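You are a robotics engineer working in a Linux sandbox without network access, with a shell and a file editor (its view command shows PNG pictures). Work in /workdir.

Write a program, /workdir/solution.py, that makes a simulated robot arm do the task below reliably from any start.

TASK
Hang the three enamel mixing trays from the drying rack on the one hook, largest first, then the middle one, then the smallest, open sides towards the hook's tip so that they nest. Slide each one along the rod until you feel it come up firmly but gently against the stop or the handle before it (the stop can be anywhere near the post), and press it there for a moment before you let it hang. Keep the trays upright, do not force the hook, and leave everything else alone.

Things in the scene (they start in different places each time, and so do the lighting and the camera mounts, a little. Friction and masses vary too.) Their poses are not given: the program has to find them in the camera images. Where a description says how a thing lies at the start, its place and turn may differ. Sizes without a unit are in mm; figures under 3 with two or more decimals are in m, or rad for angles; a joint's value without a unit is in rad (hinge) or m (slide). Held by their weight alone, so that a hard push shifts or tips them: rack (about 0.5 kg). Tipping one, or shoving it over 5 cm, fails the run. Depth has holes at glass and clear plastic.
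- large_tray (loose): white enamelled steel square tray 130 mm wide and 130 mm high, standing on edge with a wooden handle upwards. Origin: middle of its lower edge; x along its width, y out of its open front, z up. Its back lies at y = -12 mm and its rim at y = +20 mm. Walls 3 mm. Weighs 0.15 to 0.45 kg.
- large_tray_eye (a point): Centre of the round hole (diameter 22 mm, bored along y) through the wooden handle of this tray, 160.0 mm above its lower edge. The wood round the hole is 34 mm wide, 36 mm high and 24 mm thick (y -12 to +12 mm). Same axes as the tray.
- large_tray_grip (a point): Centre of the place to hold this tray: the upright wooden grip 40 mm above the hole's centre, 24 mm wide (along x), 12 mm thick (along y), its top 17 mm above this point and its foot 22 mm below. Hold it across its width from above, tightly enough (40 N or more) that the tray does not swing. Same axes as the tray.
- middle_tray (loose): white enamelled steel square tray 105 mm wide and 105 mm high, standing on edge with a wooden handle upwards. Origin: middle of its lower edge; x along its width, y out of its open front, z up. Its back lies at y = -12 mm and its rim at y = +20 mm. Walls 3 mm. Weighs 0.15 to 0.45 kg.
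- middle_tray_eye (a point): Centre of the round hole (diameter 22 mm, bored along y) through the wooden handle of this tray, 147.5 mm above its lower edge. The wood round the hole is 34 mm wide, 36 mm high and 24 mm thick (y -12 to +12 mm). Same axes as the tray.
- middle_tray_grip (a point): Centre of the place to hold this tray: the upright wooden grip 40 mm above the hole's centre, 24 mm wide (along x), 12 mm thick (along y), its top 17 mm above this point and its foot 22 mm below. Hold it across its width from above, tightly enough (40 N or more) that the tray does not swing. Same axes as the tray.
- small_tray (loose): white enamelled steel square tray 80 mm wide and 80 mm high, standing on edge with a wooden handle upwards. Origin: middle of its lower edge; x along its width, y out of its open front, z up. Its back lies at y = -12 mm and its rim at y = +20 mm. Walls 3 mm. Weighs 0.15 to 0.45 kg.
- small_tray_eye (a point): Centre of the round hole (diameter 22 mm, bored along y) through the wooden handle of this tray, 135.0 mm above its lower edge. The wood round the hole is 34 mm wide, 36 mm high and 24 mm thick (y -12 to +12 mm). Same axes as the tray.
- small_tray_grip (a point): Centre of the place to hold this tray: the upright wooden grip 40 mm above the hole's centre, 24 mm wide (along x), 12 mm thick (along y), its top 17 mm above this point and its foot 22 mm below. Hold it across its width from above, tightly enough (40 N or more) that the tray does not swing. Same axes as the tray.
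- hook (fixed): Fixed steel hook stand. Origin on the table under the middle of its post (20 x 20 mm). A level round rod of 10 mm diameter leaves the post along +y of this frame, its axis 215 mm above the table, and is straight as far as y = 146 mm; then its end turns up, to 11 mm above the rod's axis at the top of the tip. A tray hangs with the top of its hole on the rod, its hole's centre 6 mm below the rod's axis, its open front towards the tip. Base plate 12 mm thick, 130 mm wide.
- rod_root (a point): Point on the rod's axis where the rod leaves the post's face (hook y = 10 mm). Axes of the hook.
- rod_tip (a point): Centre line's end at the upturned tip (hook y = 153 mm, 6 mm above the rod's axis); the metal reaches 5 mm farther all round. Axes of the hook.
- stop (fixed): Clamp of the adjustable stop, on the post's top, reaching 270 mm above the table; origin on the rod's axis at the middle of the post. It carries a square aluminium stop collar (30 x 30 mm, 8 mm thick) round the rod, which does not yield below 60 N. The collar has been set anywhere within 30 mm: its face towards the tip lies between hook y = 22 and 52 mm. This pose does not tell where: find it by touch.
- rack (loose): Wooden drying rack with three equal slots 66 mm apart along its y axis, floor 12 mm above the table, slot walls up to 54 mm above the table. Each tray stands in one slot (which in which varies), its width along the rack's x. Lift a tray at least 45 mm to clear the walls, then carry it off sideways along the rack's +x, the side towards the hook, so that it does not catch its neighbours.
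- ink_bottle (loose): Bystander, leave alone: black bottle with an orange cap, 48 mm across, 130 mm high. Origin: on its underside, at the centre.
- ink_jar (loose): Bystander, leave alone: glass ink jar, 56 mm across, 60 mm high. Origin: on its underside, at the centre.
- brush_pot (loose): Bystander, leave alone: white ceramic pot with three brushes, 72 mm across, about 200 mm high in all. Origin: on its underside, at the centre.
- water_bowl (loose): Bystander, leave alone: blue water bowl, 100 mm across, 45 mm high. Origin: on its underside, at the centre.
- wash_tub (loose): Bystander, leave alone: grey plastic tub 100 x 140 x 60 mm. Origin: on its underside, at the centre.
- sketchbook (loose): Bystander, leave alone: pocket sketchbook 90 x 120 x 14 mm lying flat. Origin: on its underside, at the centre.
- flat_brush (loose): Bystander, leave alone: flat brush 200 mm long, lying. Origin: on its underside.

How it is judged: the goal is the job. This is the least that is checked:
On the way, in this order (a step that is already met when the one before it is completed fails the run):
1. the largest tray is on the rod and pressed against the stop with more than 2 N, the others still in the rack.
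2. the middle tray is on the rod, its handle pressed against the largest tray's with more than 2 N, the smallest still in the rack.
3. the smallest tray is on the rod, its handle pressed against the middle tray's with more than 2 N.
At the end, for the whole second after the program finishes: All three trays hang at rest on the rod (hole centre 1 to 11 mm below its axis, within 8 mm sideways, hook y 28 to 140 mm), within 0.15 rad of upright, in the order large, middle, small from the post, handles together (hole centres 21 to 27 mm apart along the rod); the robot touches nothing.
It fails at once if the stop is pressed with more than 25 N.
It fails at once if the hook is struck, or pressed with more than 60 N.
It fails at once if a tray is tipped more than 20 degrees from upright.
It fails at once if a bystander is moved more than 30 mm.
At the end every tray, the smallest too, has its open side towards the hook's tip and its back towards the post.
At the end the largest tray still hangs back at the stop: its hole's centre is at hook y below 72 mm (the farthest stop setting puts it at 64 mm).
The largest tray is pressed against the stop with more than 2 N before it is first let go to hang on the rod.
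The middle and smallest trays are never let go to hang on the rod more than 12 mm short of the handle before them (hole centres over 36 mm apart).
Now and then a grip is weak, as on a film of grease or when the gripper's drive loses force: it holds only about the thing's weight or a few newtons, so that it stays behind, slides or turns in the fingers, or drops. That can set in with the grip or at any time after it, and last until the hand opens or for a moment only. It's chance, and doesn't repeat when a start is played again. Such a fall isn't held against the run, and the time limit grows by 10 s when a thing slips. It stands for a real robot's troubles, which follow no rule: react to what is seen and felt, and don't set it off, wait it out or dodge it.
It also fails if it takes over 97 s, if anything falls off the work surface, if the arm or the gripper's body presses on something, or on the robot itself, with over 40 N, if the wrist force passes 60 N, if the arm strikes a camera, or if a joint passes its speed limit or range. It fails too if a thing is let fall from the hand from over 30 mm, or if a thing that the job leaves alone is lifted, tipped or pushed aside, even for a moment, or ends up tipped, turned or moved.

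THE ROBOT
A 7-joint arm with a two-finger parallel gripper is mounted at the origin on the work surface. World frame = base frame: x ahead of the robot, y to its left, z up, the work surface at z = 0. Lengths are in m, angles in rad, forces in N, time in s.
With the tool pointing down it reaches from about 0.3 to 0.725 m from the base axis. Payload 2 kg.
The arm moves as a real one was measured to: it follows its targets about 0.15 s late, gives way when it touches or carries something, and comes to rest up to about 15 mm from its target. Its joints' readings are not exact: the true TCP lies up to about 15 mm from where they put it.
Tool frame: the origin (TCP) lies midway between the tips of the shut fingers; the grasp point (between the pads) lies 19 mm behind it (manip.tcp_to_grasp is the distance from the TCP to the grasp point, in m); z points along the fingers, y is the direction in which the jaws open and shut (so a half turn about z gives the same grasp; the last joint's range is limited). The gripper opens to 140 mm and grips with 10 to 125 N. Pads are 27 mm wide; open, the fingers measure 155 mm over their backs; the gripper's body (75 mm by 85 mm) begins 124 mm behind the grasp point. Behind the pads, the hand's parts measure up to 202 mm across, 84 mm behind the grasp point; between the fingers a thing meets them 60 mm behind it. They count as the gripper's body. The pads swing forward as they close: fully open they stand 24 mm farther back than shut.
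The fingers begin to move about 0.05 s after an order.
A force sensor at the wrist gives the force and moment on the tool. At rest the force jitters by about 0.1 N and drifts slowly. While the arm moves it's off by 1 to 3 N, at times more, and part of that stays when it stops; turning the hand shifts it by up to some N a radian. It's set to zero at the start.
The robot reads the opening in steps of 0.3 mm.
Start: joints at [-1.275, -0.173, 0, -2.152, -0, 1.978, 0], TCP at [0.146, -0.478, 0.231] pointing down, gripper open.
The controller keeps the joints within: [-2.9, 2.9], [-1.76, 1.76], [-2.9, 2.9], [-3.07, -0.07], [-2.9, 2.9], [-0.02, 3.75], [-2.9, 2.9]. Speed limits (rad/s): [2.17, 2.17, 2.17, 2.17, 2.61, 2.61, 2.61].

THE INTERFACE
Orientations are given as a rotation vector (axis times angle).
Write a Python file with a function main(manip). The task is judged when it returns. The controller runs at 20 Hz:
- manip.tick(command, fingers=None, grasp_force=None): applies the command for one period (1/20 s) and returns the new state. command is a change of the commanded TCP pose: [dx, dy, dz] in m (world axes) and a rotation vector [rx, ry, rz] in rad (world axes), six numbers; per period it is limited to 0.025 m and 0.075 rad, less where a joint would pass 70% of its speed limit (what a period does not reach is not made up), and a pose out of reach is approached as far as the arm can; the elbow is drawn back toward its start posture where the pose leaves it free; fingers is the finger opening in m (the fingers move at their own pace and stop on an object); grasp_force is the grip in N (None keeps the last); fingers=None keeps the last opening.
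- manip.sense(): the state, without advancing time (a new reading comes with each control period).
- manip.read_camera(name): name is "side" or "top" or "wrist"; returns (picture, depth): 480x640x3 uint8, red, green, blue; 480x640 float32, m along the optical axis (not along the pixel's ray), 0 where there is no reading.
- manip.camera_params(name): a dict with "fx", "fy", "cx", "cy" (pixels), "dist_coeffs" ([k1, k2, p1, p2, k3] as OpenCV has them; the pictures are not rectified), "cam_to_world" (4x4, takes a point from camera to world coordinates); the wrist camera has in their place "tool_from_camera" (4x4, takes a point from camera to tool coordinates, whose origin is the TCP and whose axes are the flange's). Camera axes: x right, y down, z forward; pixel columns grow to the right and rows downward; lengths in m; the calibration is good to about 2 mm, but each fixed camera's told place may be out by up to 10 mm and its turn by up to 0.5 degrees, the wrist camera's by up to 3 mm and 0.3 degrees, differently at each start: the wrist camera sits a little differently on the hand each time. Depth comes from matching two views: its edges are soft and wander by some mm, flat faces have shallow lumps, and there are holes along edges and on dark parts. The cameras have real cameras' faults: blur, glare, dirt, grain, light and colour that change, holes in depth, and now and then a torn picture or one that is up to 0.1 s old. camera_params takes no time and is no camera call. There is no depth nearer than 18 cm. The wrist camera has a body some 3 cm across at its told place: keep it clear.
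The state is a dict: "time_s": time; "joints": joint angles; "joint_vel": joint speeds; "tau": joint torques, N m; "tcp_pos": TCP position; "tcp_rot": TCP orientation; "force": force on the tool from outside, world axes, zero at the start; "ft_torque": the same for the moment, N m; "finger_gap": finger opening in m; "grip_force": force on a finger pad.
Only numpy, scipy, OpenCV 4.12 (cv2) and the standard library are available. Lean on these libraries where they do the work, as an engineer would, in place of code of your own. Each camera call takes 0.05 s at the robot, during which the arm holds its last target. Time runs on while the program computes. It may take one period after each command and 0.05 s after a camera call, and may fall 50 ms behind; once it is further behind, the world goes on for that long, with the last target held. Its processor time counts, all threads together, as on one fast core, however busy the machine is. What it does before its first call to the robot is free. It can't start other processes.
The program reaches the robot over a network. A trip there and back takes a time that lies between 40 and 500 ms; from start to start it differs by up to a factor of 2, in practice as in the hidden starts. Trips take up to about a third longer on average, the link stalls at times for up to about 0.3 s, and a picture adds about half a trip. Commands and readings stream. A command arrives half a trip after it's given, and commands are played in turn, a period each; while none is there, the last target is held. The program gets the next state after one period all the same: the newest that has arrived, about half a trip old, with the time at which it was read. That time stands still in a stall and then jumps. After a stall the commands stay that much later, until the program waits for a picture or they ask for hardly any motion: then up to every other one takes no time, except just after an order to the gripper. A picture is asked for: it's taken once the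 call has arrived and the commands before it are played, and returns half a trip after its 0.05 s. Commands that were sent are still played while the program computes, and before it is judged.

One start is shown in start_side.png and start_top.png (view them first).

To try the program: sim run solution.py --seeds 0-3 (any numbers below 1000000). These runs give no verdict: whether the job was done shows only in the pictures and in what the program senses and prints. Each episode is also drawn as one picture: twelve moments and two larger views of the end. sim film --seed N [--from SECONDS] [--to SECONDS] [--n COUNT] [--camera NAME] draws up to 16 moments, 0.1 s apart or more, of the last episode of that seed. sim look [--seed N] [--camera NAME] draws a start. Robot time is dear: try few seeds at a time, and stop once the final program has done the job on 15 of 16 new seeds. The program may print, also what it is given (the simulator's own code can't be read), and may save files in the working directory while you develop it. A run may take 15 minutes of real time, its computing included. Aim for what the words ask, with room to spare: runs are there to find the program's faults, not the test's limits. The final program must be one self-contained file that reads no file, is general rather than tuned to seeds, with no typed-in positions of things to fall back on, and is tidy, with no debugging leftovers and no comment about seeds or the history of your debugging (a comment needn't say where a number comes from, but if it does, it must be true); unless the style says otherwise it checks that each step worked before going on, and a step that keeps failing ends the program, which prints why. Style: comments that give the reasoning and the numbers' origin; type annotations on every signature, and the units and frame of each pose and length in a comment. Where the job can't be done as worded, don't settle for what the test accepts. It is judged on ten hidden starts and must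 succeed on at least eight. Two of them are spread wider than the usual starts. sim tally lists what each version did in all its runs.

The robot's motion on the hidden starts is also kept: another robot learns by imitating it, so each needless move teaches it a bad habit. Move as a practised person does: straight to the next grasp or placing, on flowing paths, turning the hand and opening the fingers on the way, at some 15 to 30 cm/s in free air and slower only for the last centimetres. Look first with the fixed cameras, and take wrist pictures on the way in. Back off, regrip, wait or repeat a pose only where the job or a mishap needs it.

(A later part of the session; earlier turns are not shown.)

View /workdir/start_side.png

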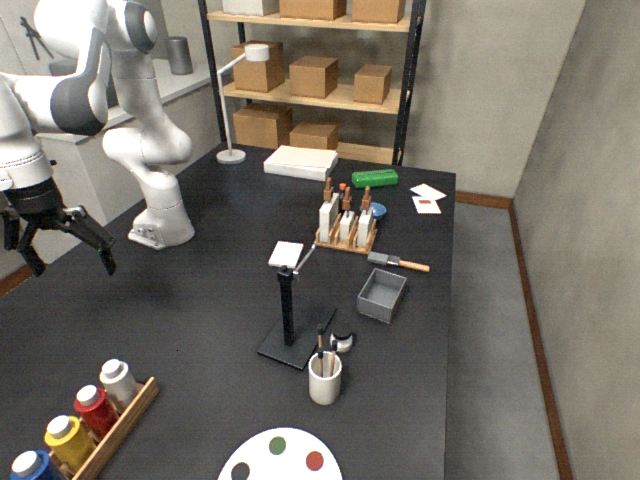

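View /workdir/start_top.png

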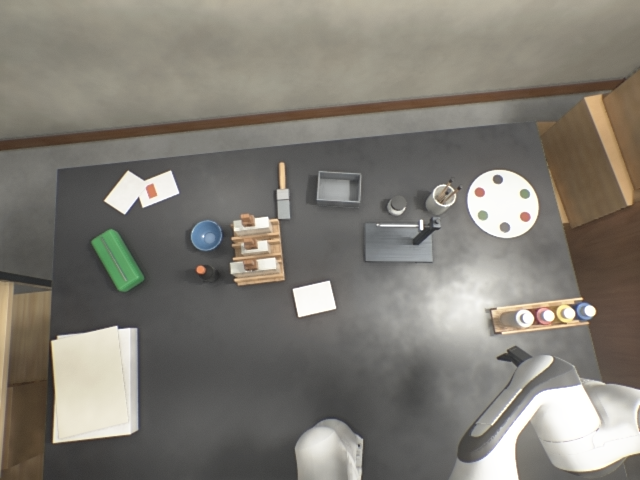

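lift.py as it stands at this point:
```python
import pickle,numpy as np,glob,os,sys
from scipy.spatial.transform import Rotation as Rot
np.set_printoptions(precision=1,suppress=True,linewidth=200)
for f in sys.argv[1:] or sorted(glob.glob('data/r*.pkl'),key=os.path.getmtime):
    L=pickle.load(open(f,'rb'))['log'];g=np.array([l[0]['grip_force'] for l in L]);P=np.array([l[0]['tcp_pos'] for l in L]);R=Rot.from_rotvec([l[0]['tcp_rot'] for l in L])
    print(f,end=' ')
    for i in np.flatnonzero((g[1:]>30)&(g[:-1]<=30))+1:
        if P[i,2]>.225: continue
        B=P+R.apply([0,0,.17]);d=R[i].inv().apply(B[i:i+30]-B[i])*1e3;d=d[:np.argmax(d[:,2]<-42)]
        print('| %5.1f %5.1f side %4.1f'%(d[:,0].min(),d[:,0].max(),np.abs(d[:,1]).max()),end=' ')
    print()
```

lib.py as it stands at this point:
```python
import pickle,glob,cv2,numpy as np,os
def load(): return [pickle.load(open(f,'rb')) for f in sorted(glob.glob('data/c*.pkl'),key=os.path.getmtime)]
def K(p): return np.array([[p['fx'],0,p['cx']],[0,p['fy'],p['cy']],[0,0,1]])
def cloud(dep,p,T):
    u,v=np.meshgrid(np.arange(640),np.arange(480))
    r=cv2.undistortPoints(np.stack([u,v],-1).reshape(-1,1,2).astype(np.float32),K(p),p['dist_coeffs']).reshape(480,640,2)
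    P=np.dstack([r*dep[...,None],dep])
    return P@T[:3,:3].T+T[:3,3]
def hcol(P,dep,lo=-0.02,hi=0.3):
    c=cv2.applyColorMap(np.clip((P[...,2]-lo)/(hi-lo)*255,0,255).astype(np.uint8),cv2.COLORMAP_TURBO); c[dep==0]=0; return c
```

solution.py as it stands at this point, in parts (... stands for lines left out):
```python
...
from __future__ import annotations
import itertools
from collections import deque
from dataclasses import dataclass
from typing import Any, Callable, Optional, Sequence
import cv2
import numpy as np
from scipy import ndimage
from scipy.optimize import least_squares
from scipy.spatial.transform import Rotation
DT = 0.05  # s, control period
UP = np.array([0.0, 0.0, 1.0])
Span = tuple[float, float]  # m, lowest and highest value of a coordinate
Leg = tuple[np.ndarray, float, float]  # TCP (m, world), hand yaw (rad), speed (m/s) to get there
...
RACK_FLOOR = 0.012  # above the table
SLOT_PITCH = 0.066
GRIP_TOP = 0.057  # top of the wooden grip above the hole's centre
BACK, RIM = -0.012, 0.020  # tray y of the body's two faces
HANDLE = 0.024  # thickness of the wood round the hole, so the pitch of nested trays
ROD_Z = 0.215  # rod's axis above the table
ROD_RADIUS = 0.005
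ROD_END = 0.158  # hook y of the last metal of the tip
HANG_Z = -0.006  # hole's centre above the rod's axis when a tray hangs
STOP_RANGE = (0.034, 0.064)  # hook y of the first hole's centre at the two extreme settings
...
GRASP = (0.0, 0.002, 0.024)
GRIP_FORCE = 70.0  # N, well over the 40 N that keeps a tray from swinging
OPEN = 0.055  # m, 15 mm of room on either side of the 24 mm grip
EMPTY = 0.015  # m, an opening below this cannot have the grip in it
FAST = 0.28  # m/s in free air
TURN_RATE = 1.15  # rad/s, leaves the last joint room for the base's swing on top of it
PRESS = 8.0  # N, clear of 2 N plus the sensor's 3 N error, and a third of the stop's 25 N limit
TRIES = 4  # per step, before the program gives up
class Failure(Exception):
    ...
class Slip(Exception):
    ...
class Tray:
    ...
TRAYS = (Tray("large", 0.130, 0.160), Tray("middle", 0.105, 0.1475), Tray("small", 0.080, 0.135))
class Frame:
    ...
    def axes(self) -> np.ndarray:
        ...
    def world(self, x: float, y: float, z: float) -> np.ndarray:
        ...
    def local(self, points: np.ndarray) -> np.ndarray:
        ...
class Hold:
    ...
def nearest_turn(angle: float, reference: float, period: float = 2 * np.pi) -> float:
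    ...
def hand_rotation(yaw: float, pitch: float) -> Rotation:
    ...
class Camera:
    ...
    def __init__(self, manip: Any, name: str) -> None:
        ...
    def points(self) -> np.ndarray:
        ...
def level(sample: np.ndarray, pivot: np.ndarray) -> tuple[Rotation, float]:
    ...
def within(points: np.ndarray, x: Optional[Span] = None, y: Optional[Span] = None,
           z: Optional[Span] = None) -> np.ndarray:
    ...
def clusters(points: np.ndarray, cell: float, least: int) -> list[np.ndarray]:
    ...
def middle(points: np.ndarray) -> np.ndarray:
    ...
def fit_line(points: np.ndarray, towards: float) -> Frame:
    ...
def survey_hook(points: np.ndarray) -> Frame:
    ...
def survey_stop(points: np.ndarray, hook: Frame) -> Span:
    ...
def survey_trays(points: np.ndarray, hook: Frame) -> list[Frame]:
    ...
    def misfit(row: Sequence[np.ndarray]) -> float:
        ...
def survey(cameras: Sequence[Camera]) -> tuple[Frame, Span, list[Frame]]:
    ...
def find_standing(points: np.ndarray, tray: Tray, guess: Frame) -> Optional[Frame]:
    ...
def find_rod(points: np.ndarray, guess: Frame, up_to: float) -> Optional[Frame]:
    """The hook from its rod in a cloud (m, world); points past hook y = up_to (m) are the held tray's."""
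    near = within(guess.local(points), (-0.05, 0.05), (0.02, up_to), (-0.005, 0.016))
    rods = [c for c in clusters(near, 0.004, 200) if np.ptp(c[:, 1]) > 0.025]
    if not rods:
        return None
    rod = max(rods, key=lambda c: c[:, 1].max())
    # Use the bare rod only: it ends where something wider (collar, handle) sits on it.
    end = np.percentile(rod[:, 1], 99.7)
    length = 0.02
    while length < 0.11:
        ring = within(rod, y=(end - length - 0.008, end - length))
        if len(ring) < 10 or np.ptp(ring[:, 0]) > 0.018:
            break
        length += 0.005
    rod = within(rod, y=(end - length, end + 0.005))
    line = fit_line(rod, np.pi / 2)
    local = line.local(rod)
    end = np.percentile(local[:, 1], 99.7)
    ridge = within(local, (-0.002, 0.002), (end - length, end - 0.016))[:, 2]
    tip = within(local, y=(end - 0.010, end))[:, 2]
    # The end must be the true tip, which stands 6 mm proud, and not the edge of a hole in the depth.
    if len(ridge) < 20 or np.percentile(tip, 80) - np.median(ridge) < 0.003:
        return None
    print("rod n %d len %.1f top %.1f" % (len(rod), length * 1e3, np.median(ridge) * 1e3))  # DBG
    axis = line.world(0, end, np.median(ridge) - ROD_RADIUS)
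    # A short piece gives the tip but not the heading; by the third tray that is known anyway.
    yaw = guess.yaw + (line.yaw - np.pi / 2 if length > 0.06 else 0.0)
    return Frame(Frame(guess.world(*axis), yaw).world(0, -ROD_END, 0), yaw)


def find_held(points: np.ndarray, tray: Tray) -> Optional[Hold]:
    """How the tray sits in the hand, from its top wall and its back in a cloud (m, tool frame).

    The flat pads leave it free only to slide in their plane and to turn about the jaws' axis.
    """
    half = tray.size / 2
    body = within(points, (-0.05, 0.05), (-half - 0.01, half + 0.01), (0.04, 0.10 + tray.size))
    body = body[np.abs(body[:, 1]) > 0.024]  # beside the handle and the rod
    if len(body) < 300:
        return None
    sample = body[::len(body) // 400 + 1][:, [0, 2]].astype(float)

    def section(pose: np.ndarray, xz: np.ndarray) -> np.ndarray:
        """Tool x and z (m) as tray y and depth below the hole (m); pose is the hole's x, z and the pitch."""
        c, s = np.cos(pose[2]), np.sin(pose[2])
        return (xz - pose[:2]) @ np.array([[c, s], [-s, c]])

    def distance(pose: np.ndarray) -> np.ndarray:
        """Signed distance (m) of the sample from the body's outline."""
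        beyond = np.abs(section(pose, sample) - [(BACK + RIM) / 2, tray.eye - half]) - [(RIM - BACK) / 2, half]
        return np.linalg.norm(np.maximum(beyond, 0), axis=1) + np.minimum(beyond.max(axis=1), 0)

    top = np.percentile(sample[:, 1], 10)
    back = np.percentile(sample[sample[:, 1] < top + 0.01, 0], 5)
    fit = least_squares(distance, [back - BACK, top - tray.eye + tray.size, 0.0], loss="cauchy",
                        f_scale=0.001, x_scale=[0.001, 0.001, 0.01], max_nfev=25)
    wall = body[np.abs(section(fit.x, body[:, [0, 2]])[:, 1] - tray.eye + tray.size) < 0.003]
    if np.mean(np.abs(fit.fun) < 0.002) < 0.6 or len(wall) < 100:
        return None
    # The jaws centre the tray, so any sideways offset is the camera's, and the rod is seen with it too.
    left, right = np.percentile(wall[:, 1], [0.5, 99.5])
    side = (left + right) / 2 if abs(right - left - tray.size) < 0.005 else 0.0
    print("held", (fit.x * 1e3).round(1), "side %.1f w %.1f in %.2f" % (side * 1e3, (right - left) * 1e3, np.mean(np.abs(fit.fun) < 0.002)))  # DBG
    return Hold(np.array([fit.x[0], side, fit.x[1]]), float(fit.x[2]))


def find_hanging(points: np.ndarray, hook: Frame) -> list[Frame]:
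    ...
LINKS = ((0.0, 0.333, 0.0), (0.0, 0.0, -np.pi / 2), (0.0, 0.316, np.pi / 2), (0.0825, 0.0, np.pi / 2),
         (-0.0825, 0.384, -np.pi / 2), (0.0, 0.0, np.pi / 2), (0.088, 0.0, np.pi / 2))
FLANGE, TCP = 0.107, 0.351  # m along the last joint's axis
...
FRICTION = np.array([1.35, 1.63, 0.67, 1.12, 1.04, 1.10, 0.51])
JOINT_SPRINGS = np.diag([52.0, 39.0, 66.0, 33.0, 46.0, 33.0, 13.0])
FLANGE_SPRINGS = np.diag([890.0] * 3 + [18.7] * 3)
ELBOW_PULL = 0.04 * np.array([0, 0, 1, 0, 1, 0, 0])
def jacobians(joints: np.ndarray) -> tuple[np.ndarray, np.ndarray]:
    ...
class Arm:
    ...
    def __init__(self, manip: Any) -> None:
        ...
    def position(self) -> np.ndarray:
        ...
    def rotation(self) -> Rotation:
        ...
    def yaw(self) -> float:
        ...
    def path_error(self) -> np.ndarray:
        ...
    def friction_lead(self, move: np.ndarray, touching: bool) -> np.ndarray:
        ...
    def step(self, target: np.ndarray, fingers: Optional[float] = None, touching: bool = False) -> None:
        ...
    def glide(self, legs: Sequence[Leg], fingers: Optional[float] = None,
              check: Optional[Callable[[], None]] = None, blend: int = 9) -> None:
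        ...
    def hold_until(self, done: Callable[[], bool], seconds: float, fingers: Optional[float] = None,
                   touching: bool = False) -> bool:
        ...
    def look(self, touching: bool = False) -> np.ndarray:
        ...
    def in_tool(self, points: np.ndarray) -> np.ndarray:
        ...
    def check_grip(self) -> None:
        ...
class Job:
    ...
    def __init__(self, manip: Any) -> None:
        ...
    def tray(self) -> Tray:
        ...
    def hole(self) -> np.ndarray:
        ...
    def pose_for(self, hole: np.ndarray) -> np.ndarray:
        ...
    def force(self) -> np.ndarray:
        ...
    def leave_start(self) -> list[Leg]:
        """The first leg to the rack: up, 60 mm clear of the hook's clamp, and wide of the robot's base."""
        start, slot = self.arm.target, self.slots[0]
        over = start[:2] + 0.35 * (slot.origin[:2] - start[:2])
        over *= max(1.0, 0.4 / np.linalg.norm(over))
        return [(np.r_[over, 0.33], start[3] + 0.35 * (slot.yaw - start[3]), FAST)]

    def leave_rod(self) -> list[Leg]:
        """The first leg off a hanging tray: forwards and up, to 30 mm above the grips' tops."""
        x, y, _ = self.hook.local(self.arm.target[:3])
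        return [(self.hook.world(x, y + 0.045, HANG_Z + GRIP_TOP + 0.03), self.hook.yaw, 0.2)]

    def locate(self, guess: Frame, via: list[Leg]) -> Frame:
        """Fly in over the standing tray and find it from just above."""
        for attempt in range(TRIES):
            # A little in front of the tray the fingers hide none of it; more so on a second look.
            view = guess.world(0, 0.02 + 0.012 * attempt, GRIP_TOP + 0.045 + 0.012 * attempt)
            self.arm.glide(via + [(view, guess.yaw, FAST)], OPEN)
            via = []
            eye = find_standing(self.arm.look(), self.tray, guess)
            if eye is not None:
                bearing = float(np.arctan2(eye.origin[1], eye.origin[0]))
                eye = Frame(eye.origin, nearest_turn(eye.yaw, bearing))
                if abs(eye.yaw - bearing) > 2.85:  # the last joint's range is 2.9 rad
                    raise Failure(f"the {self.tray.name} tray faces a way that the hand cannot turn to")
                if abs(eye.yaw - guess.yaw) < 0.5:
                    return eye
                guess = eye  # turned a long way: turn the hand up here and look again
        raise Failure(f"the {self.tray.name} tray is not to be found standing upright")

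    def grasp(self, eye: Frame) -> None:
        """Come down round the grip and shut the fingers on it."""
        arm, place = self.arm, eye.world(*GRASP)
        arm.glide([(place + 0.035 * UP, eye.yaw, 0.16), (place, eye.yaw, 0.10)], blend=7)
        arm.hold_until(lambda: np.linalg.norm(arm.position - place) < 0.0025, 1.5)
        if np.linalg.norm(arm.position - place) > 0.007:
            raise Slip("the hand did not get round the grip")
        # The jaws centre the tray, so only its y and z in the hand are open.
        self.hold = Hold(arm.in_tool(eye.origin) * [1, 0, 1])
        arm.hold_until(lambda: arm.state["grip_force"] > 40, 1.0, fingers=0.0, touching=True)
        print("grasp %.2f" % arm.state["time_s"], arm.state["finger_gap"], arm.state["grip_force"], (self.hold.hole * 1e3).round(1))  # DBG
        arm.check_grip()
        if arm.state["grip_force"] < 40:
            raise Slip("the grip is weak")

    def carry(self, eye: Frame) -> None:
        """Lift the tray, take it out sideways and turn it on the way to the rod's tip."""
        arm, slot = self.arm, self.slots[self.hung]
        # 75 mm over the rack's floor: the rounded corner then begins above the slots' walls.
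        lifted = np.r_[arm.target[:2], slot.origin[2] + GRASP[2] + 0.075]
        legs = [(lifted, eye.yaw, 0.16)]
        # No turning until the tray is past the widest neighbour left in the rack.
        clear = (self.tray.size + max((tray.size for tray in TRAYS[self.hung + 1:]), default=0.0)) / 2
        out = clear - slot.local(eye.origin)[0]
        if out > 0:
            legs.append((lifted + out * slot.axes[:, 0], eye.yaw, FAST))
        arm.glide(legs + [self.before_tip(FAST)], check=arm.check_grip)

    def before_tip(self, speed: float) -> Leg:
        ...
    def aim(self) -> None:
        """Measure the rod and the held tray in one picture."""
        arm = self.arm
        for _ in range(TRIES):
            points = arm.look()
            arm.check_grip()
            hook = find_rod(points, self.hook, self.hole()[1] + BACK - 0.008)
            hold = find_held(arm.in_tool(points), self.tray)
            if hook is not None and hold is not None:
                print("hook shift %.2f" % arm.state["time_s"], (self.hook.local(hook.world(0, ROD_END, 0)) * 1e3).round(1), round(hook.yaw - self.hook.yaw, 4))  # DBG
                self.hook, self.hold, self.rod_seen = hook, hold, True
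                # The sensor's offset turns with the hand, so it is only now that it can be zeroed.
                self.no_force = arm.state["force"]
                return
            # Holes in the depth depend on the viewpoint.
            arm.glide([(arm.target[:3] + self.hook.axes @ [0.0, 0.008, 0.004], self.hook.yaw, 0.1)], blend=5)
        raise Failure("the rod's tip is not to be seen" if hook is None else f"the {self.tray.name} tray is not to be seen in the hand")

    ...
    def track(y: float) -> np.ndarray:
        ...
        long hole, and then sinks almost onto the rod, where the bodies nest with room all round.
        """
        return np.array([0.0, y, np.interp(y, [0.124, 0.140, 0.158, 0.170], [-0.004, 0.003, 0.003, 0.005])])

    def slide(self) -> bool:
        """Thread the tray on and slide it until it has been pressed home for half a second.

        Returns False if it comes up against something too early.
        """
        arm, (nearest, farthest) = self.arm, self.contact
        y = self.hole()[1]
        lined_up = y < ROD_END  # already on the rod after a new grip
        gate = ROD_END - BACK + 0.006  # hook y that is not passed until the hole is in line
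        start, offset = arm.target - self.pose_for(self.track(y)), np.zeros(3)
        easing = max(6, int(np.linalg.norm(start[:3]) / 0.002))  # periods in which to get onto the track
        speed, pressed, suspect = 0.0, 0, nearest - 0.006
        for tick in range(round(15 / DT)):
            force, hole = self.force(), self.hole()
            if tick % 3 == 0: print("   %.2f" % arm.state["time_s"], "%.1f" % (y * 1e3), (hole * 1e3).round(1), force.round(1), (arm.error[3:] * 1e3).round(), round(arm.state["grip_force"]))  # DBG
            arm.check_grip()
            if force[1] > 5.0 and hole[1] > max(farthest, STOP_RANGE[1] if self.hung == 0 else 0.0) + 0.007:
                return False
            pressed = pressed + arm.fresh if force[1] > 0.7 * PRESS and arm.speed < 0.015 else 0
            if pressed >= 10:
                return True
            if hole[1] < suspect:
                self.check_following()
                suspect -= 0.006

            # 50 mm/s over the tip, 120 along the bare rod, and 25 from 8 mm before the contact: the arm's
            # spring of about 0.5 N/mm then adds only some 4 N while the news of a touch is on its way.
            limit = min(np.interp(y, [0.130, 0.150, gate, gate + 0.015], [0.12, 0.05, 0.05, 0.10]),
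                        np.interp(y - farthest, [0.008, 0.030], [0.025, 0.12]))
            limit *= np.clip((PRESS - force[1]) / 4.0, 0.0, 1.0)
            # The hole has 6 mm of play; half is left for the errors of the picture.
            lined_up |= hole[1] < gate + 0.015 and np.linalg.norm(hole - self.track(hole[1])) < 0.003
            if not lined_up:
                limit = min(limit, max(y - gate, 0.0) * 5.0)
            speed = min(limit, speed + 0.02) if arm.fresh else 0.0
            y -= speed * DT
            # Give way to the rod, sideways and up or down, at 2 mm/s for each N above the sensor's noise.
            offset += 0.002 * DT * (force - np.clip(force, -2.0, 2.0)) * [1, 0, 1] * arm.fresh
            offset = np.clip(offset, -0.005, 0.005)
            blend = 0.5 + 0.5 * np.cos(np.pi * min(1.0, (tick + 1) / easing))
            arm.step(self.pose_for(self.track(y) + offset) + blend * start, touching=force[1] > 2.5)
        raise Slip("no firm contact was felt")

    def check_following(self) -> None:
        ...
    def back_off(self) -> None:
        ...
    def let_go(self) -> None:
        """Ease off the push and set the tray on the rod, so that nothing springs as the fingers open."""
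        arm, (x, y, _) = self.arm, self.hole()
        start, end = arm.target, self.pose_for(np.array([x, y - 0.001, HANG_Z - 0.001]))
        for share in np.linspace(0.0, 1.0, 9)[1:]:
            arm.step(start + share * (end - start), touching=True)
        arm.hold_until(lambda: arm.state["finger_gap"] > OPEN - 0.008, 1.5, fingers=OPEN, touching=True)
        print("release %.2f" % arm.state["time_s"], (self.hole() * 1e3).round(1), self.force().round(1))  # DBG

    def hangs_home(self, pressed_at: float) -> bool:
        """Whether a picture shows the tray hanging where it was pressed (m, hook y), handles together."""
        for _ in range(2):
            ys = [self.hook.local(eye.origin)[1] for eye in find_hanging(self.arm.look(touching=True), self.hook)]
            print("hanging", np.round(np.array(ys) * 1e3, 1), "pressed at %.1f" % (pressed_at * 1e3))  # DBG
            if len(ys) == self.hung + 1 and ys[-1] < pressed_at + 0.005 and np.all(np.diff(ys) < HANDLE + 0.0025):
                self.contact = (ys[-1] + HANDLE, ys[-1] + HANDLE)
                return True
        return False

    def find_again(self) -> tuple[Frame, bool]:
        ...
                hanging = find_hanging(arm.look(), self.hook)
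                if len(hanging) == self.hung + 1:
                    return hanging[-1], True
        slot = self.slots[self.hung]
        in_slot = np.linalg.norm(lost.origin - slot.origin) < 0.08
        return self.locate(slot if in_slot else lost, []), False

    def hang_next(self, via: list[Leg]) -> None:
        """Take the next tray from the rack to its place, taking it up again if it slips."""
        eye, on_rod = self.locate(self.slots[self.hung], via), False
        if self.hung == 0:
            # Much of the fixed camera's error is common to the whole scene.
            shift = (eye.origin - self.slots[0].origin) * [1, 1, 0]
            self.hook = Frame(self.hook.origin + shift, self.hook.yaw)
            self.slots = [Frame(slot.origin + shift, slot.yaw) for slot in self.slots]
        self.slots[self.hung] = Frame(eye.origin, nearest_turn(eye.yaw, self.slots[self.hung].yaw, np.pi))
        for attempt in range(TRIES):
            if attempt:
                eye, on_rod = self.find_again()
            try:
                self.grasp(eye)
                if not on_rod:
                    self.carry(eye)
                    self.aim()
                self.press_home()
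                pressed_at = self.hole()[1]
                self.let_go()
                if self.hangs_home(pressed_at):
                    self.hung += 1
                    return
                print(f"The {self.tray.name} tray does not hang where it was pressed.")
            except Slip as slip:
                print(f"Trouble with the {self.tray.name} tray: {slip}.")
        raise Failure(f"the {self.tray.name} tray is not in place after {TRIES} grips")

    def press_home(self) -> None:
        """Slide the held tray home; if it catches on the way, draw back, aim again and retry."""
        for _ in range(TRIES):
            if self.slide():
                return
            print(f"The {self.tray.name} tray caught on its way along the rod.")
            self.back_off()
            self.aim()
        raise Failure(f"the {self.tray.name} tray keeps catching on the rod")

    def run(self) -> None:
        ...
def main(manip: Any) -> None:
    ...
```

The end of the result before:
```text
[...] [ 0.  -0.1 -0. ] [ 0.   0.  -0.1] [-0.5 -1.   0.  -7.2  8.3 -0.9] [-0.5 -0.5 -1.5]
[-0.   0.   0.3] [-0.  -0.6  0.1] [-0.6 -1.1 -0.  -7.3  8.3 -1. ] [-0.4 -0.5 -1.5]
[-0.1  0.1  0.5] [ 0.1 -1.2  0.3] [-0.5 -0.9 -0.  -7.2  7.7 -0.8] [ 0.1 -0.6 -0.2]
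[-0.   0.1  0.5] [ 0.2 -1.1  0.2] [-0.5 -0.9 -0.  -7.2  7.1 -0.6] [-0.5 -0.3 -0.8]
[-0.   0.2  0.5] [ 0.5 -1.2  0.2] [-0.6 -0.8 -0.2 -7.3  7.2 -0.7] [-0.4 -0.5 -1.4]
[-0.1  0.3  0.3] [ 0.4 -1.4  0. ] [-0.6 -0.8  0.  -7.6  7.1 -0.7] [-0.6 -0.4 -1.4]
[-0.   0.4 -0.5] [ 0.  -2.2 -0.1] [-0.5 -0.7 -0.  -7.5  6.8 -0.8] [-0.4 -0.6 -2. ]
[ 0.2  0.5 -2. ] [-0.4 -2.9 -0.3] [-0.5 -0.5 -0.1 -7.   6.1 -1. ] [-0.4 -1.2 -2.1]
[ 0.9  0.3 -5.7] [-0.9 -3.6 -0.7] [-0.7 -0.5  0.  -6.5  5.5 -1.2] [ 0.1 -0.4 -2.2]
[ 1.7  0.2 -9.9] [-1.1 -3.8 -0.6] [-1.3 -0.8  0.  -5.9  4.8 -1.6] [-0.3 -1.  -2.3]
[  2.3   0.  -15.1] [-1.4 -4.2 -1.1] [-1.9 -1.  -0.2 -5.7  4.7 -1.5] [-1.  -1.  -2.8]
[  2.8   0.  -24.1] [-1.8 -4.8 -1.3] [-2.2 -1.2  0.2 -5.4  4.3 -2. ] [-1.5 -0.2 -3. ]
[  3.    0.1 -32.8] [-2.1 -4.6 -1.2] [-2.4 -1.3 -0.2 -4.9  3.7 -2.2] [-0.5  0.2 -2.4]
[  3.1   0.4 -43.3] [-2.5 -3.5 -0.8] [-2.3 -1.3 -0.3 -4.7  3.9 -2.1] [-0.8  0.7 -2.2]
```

```bash
cd /workdir; python3 - <<'E'
s=open('solution.py').read()
def rep(a,b):
    global s
    assert s.count(a)==1,a
    s=s.replace(a,b)
def between(a,b,new):
    global s
    i=s.index(a);j=s.index(b,i);s=s[:i]+new+s[j:]
between('''    rods = [c for c in clusters(near, 0.004, 200)''','''    line = fit_line(rod, np.pi / 2)''','''    pieces = clusters(near, 0.004, 80)  # more than one where the depth has a hole
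    if not pieces:
        return None
    rod = np.vstack(pieces)
    # Use the bare rod only: it ends where something wider (collar, handle) sits on it.
    end = np.percentile(rod[:, 1], 99.7)
    length = 0.02
    while length < 0.11:
        ring = within(rod, y=(end - length - 0.008, end - length))
        if len(ring) and np.ptp(ring[:, 0]) > 0.018:
            break
        length += 0.005
    rod = within(rod, y=(end - length, end + 0.005))
''')
rep("if length > 0.06 else 0.0)","if np.ptp(local[:, 1]) > 0.06 else 0.0)")
rep('''def find_held(points''','''def under_hand(points: np.ndarray, tray: Tray) -> np.ndarray:
    """The points (m, tool frame) where a held tray's body would be, beside its handle and the rod."""
    body = within(points, (-0.05, 0.05), (-tray.size / 2 - 0.01, tray.size / 2 + 0.01), (0.04, 0.10 + tray.size))
    return body[np.abs(body[:, 1]) > 0.024]


def find_held(points''')
between('''    half = tray.size / 2
''','''    if len(body) < 300:''','''    half, body = tray.size / 2, under_hand(points, tray)
''')
between('''    def leave_rod(''','''    def grasp(''','''    def leave_rod(self) -> list[Leg]:
        """The first leg off a hanging tray: forwards and up, to 30 mm above the grips' tops."""
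        x, y, z = self.hook.local(self.arm.target[:3])
        above = HANG_Z + GRIP_TOP + 0.03
        return [] if z > above - 0.01 else [(self.hook.world(x, y + 0.045, above), self.hook.yaw, 0.2)]

    def locate(self, guesses: Sequence[Frame], via: list[Leg]) -> Frame:
        """Fly in over the standing tray, trying these places in turn, and find it from just above."""
        for guess in guesses:
            for attempt in range(TRIES):
                # A little in front of the tray the fingers hide none of it; more so on a second look.
                view = guess.world(0, 0.02 + 0.012 * attempt, GRIP_TOP + 0.045 + 0.012 * attempt)
                self.arm.glide(via + [(view, guess.yaw, FAST)], OPEN)
                via = []
                eye = find_standing(self.arm.look(), self.tray, guess)
                if eye is None:
                    continue
                bearing = float(np.arctan2(eye.origin[1], eye.origin[0]))
                eye = Frame(eye.origin, nearest_turn(eye.yaw, bearing))
                if abs(eye.yaw - bearing) > 2.85:  # the last joint's range is 2.9 rad
                    raise Failure(f"the {self.tray.name} tray faces a way that the hand cannot turn to")
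                if abs(eye.yaw - guess.yaw) < 0.5:
                    return eye
                guess = eye  # turned a long way: turn the hand up here and look again
        raise Failure(f"the {self.tray.name} tray is not to be found standing upright")

''')
rep('''        # 75 mm over the rack's floor: the rounded corner then begins above the slots' walls.
        lifted = np.r_[arm.target[:2], slot.origin[2] + GRASP[2] + 0.075]
        legs = [(lifted, eye.yaw, 0.16)]
''','''        # The slot leaves about 3 mm of play and the arm swings outwards by as much as it starts
        # upwards, so the first 20 mm are gentle and lean 1.5 mm towards the robot.
        place = arm.target[:2] * (1 - 0.0015 / np.linalg.norm(arm.target[:2]))
        # 75 mm over the rack's floor: the rounded corner then begins above the slots' walls.
        lifted = np.r_[place, slot.origin[2] + GRASP[2] + 0.075]
        legs = [(np.r_[place, arm.target[2] + 0.02], eye.yaw, 0.10), (lifted, eye.yaw, 0.18)]
''')
between('''        for _ in range(TRIES):
            points = arm.look()''','''                print("hook shift''','''        for attempt in range(TRIES):
            points = arm.look()
            arm.check_grip()
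            in_tool = arm.in_tool(points)
            hook = find_rod(points, self.hook, self.hole()[1] + BACK - 0.008)
            hold = find_held(in_tool, self.tray)
            if hold is None and attempt:
                if len(under_hand(in_tool, self.tray)) < 100:
                    raise Slip("it is no longer under the hand")
                hold = self.hold  # there, but too patchy to measure: go by how it was gripped
            if hook is not None and hold is not None:
''')
rep('''raise Failure("the rod's tip is not to be seen" if hook is None else f"the {self.tray.name} tray is not to be seen in the hand")''','''raise Failure("the rod's tip is not to be seen")''')
rep('''Returns False if it comes up against something too early.''','''Returns False if it comes up against something too early, or gets nowhere in 12 s.''')
rep("round(15 / DT)","round(12 / DT)")
rep('''        raise Slip("no firm contact was felt")''','''        return False''')
rep('''"""Ease off the push and set the tray on the rod, so that nothing springs as the fingers open."""''','''"""Ease off the push and set the tray on the rod, so that nothing springs as the fingers open.

        A target 6 mm beyond the contact leaves a push of about 2 N, which keeps the handles together.
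        """''')
rep("y - 0.001, HANG_Z","y - 0.006, HANG_Z")
between('''    def hangs_home(''','''    def hang_next(''','''    def look_along_rod(self) -> list[Frame]:
        """The hanging trays in a new picture, from the post outwards; empty if this tray is not the last."""
        hanging = find_hanging(self.arm.look(touching=True), self.hook)
        present = hanging and self.hook.local(hanging[-1].origin)[1] > self.contact[0] - HANDLE / 2
        return hanging if present else []

    def hangs_home(self, pressed_at: float) -> bool:
        """Whether a picture shows the tray hanging where it was pressed (m, hook y), handles together."""
        self.contact = (pressed_at, pressed_at)
        for attempt in range(2):
            if attempt:  # from above, where nothing is hidden by the hand
                self.arm.glide(self.leave_rod())
            ys = [self.hook.local(eye.origin)[1] for eye in self.look_along_rod()]
            print("hanging", np.round(np.array(ys) * 1e3, 1), "pressed at %.1f" % (pressed_at * 1e3))  # DBG
            gaps = np.diff(ys) / np.maximum(1, np.round(np.diff(ys) / HANDLE))  # a grip may go unseen
            if ys and ys[-1] < pressed_at + 0.005 and np.all(gaps < HANDLE + 0.0025):
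                self.contact = (ys[-1] + HANDLE, ys[-1] + HANDLE)
                return True
        return False

    def find_again(self) -> tuple[Frame, bool]:
        """After a mishap open the hand and find the tray; also says whether it hangs on the rod."""
        arm, slot = self.arm, self.slots[self.hung]
        lost = Frame(np.r_[arm.position[:2], slot.origin[2]], nearest_turn(arm.yaw, arm.target[3]))
        x, y, _ = self.hook.local(lost.origin)
        arm.hold_until(lambda: arm.state["finger_gap"] > OPEN - 0.008, 1.5, fingers=OPEN, touching=True)
        if abs(x) < 0.03 and y < ROD_END + HANDLE / 2:
            arm.glide(self.leave_rod())
            for _ in range(TRIES):
                if hanging := self.look_along_rod():
                    return hanging[-1], True
            raise Failure(f"the {self.tray.name} tray was lost at the rod and does not hang on it")
        at_rack = np.linalg.norm(lost.origin - slot.origin) < 0.08
        return self.locate([slot] if at_rack else [lost, slot], []), False

''')
between('''        eye, on_rod = self.locate(self.slots''','''        self.slots[self.hung] = Frame''','''        eye, on_rod = self.locate([self.slots[self.hung]], via), False
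        shift = (eye.origin - self.slots[self.hung].origin) * [1, 1, 0]
        # Much of the fixed camera's error is common to the whole scene; half a slot would be a mix-up.
        if self.hung == 0 and np.linalg.norm(shift) < SLOT_PITCH / 2:
            self.hook = Frame(self.hook.origin + shift, self.hook.yaw)
            self.slots = [Frame(slot.origin + shift, slot.yaw) for slot in self.slots]
''')
open('solution.py','w').write(s)
E
cat > devs.py <<'E'
import sys; sys.path.insert(0,'/workdir')
import numpy as np, solution as S, dev
def main(m):
    run=S.Job.run
    def r(self):
        run(self); a=self.arm
        for k in range(7):
            P=self.hook.local(a.look(touching=True)); o=[]
            for t in S.TRAYS:
                z=S.HANG_Z-(t.eye-t.size); w=S.within(P,(-t.size/2,t.size/2),(0.02,0.14),(z-.005,z+.005)); w=w[(np.abs(w[:,0])>.022)&(np.abs(w[:,0])<t.size/2-.004)]
                c=np.linalg.lstsq(np.c_[w[:,0],np.ones(len(w))],w[:,2]-z,rcond=None)[0]; o+=[c[0],c[1]]
            print('swing %.2f'%a.state['time_s'],np.round(np.array(o)*1e3,1),np.round([self.hook.local(e.origin)[:2]*1e3 for e in S.find_hanging(P@self.hook.axes.T+self.hook.origin,self.hook)],1).ravel())
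    S.Job.run=r; dev.main(m)
E
sim run devs.py --seeds 0,1,11,12 > out.txt; grep -vE "^       [0-9]" out.txt | grep -vE "rect|rod n|held|grasp"; python3 lift.py $(grep -o 'data/r.*pkl' out.txt); sim tally | tail -2
python3 - <<'E'
from lib import *
for d in load():
    a,b=d['top'][1]==0,d['top2'][1]==0;k=np.ones((5,5),np.uint8);a,b=[cv2.morphologyEx(x.astype(np.uint8),cv2.MORPH_OPEN,k)[150:360,100:550]>0 for x in(a,b)];print(a.sum(),b.sum(),(a&b).sum())
E
```

```text
seed 0: ran (41.5 s, 0.12 s of it while the program computed)
  peaks (forces smoothed over 0.04 s; joint_speed as a share of its limit): {'wrist_N': 9.49, 'joint_speed': 0.64}
  printed:
    stop (0.040695208773374784, 0.05069520877337478)
    hook shift 8.62 [ -1.2 152.6  -0.2] 0.021
    release 13.38 [ 1.  46.1 -4.1] [-0.3  0.6  3.3]
    hanging [43.6] pressed at 44.4
    hook shift 21.09 [ -1.2 158.1   0. ] 0.0026
    release 25.84 [ 1.6 71.6 -4.1] [-0.7  0.2  2. ]
    hanging [44.2 68.4] pressed at 68.9
    hook shift 34.12 [2.100e+00 1.586e+02 1.000e-01] -0.0065
    release 37.83 [ 1.2 93.5 -4.3] [0.1 0.3 1.4]
    hanging [44.5 68.1 92.5] pressed at 93.0
    swing 39.15 [-10.4  -0.   -4.5   0.3  17.1   0.5] [-0.4 45.7 -0.9 69.6 -0.6 93.7]
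    swing 39.31 [-10.8  -0.1  -5.    0.3 -20.2   0.2] [-0.5 45.6 -1.  69.5  0.3 94. ]
    swing 39.47 [-10.8  -0.   -3.9   0.2 -45.8   0.3] [-0.3 45.7 -0.9 69.2  1.3 94. ]
    swing 39.63 [-10.6  -0.1  -5.2   0.3 -16.    0.3] [-0.1 45.7 -0.9 69.5  0.7 93.9]
    swing 39.79 [-11.1  -0.1  -5.5   0.2  12.2   0.3] [-0.1 45.6 -0.9 69.6 -0.8 94. ]
    swing 39.96 [-10.5  -0.   -3.9   0.2 -12.5   0.4] [ 0.  45.6 -1.  69.5  0.3 94.1]
    swing 40.11 [-10.8  -0.1  -4.8   0.3 -39.8   0.3] [-0.2 45.6 -0.9 69.5  1.2 93.9]
    All three trays hang nested on the hook.
    saved /workdir/data/r21789.pkl
seed 1: ran (39.42 s, 0.05 s of it while the program computed)
  peaks (forces smoothed over 0.04 s; joint_speed as a share of its limit): {'wrist_N': 7.85, 'joint_speed': 0.6}
  printed:
    stop (0.04276783683833601, 0.052767836838336)
    hook shift 8.58 [ -5.  148.9  -0.2] -0.0134
    release 12.98 [ 0.2 49.6 -4.5] [ 0.4 -0.1  2.9]
    hanging [48.9] pressed at 48.6
    hook shift 20.72 [ 5.000e-01  1.572e+02 -1.000e-01] 0.0001
    release 24.68 [ 0.7 74.3 -4.2] [0.4 0.3 2.7]
    hanging [50.  74.4] pressed at 73.4
    hook shift 32.28 [ -0.9 157.9  -0. ] -0.004
    release 35.93 [ 0.5 98.7 -4.7] [-0.1  0.3  2.2]
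    hanging [50.6 74.5 98.2] pressed at 98.0
    swing 37.23 [-18.6   0.1 -14.    0.3 -10.7   0.5] [ 1.8 51.9  1.6 75.5  1.7 99.4]
    swing 37.37 [-19.3   0.1 -14.3   0.3 -18.1   0.5] [ 2.  51.7  1.6 75.5  2.  99.3]
    swing 37.52 [-19.3   0.1 -13.    0.3 -27.8   0.6] [ 2.  51.8  1.8 75.6  2.3 99. ]
    swing 37.67 [-19.3   0.1 -13.3   0.4 -13.8   0.4] [ 2.  51.7  1.4 75.6  1.8 99. ]
    swing 37.81 [-18.6   0.1 -13.6   0.4   1.8   0.5] [ 2.  52.   1.9 75.5  1.3 99.5]
    swing 37.94 [-18.3   0.  -12.    0.4 -13.6   0.5] [ 2.  51.7  1.6 75.5  1.9 99.5]
    swing 38.09 [-19.2   0.1 -13.1   0.3 -20.9   0.6] [ 2.3 51.9  1.5 75.5  2.3 99.1]
    All three trays hang nested on the hook.
    saved /workdir/data/r21791.pkl
seed 11: ran (40.96 s, 0.12 s of it while the program computed)
  peaks (forces smoothed over 0.04 s; joint_speed as a share of its limit): {'wrist_N': 9.17, 'joint_speed': 0.65}
  printed:
    stop (0.036156979143143406, 0.0461569791431434)
    hook shift 8.93 [ -7.3 156.2  -0.7] 0.0073
    release 13.57 [ 0.1 40.  -3.6] [0.1 0.1 3.4]
    hanging [38.5] pressed at 39.7
    hook shift 21.86 [-1.300e+00  1.585e+02 -1.000e-01] 0.0021
    release 26.06 [-0.1 65.3 -3.6] [ 0.2 -0.   2.8]
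    hanging [38.8 62.8] pressed at 63.9
    hook shift 33.38 [ 2.00e-01  1.58e+02 -1.00e-01] -0.003
    release 37.27 [-0.5 89.4 -3.4] [ 0.1 -0.2  1.6]
    hanging [39.7 63.4 88.5] pressed at 88.5
    swing 38.60 [-0.2  0.2 13.   0.5  2.4  0.6] [ 0.5 41.3 -0.7 64.8 -0.3 89.5]
    swing 38.73 [-0.2  0.2 13.   0.6 31.3  0.5] [ 0.7 41.3 -0.9 64.4 -1.3 89.4]
    swing 38.88 [-0.1  0.1 13.6  0.5 29.6  0.7] [ 0.5 41.4 -0.9 65.  -1.6 89.7]
    swing 39.02 [-0.3  0.2 15.2  0.5 11.4  0.6] [ 0.5 41.3 -0.9 64.4 -0.4 89.4]
    swing 39.18 [-0.6  0.1 12.8  0.5 -3.6  0.5] [ 0.4 41.3 -0.9 64.6  0.  89.5]
    swing 39.34 [-0.9  0.2 12.4  0.6 13.   0.6] [ 0.6 41.1 -1.  64.4 -0.3 89.5]
    swing 39.58 [-0.9  0.2 11.7  0.5 29.9  0.4] [ 0.4 41.4 -1.  64.7 -1.  89.4]
    All three trays hang nested on the hook.
    saved /workdir/data/r21792.pkl
seed 12: ran (41.84 s, 0.12 s of it while the program computed)
  peaks (forces smoothed over 0.04 s; joint_speed as a share of its limit): {'wrist_N': 8.54, 'joint_speed': 0.62}
  printed:
    stop (0.05749233278270024, 0.064)
    hook shift 9.64 [ -3.3 148.5   0.4] -0.0157
    release 14.10 [ 1.4 62.9 -3.7] [0.1 0.7 4.6]
    hanging [61.2] pressed at 61.8
    hook shift 22.04 [  1.1 158.7  -0. ] -0.009
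    release 25.84 [ 0.1 85.4 -4.5] [0.2 0.4 2.6]
    hanging [61.2 84.8] pressed at 84.6
    hook shift 34.05 [ -0.7 157.    0. ] 0.0
    release 37.96 [  0.9 111.3  -4.7] [-0.1  0.3  1.7]
    hanging [ 62.5  86.  110. ] pressed at 109.9
    swing 39.58 [-14.3  -0.  -10.6   0.2 -10.3   0.2] [  1.9  63.9   1.3  87.4   0.6 111.4]
    swing 39.76 [-13.9  -0.1 -10.5   0.2  -4.5   0.2] [  1.8  63.6   1.1  87.8   0.4 111.8]
    swing 39.90 [-14.6  -0.1  -9.9   0.1  -1.9   0.1] [  1.7  63.9   1.3  87.5   0.4 111.5]
    swing 40.05 [-14.7  -0.  -11.3   0.2  -8.    0.1] [  1.8  63.9   1.5  87.4   0.8 111.5]
    swing 40.18 [-14.8  -0.1 -10.3   0.3  -9.2   0.1] [  1.9  63.6   1.2  87.4   0.8 111.4]
    swing 40.33 [-14.3  -0.  -10.8   0.1  -6.2   0.1] [  1.8  63.6   1.2  87.4   0.7 111.7]
    swing 40.46 [-14.3  -0.1 -10.4   0.2  -3.8   0. ] [  1.9  63.9   1.5  87.4   0.5 111.4]
    All three trays hang nested on the hook.
    saved /workdir/data/r21794.pkl
seed 0 drawn, picture: /workdir/pics/film_25_0.png
seed 1 drawn, picture: /workdir/pics/film_25_1.png
seed 11 drawn, picture: /workdir/pics/film_25_11.png
seed 12 drawn, picture: /workdir/pics/film_25_12.png
4 run
data/r21789.pkl |  -2.6   0.5 side  1.9 |  -1.1   2.9 side  1.0 |  -0.7   2.7 side  0.7 
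data/r21791.pkl |  -0.4   2.5 side  3.7 |  -0.1   2.9 side  1.1 |  -0.1   2.0 side  1.0 
data/r21792.pkl |  -0.7   3.7 side  1.2 |  -0.5   3.4 side  1.6 |  -0.2   3.7 side  1.3 
data/r21794.pkl |  -1.0   3.3 side  2.2 |   0.0   2.9 side  0.7 |   0.0   2.3 side  0.8 
version 6, devs.py: 4 runs, on seeds 0-1,11-12; peak wrist force 10 N, highest fall 1 mm, largest shift of a thing to be left alone 0 mm
The program as it stands hasn't run.
0 62 0
463 36 0
143 25 0
259 169 0
143 57 0
71 173 0
60 363 0
222 355 0
```

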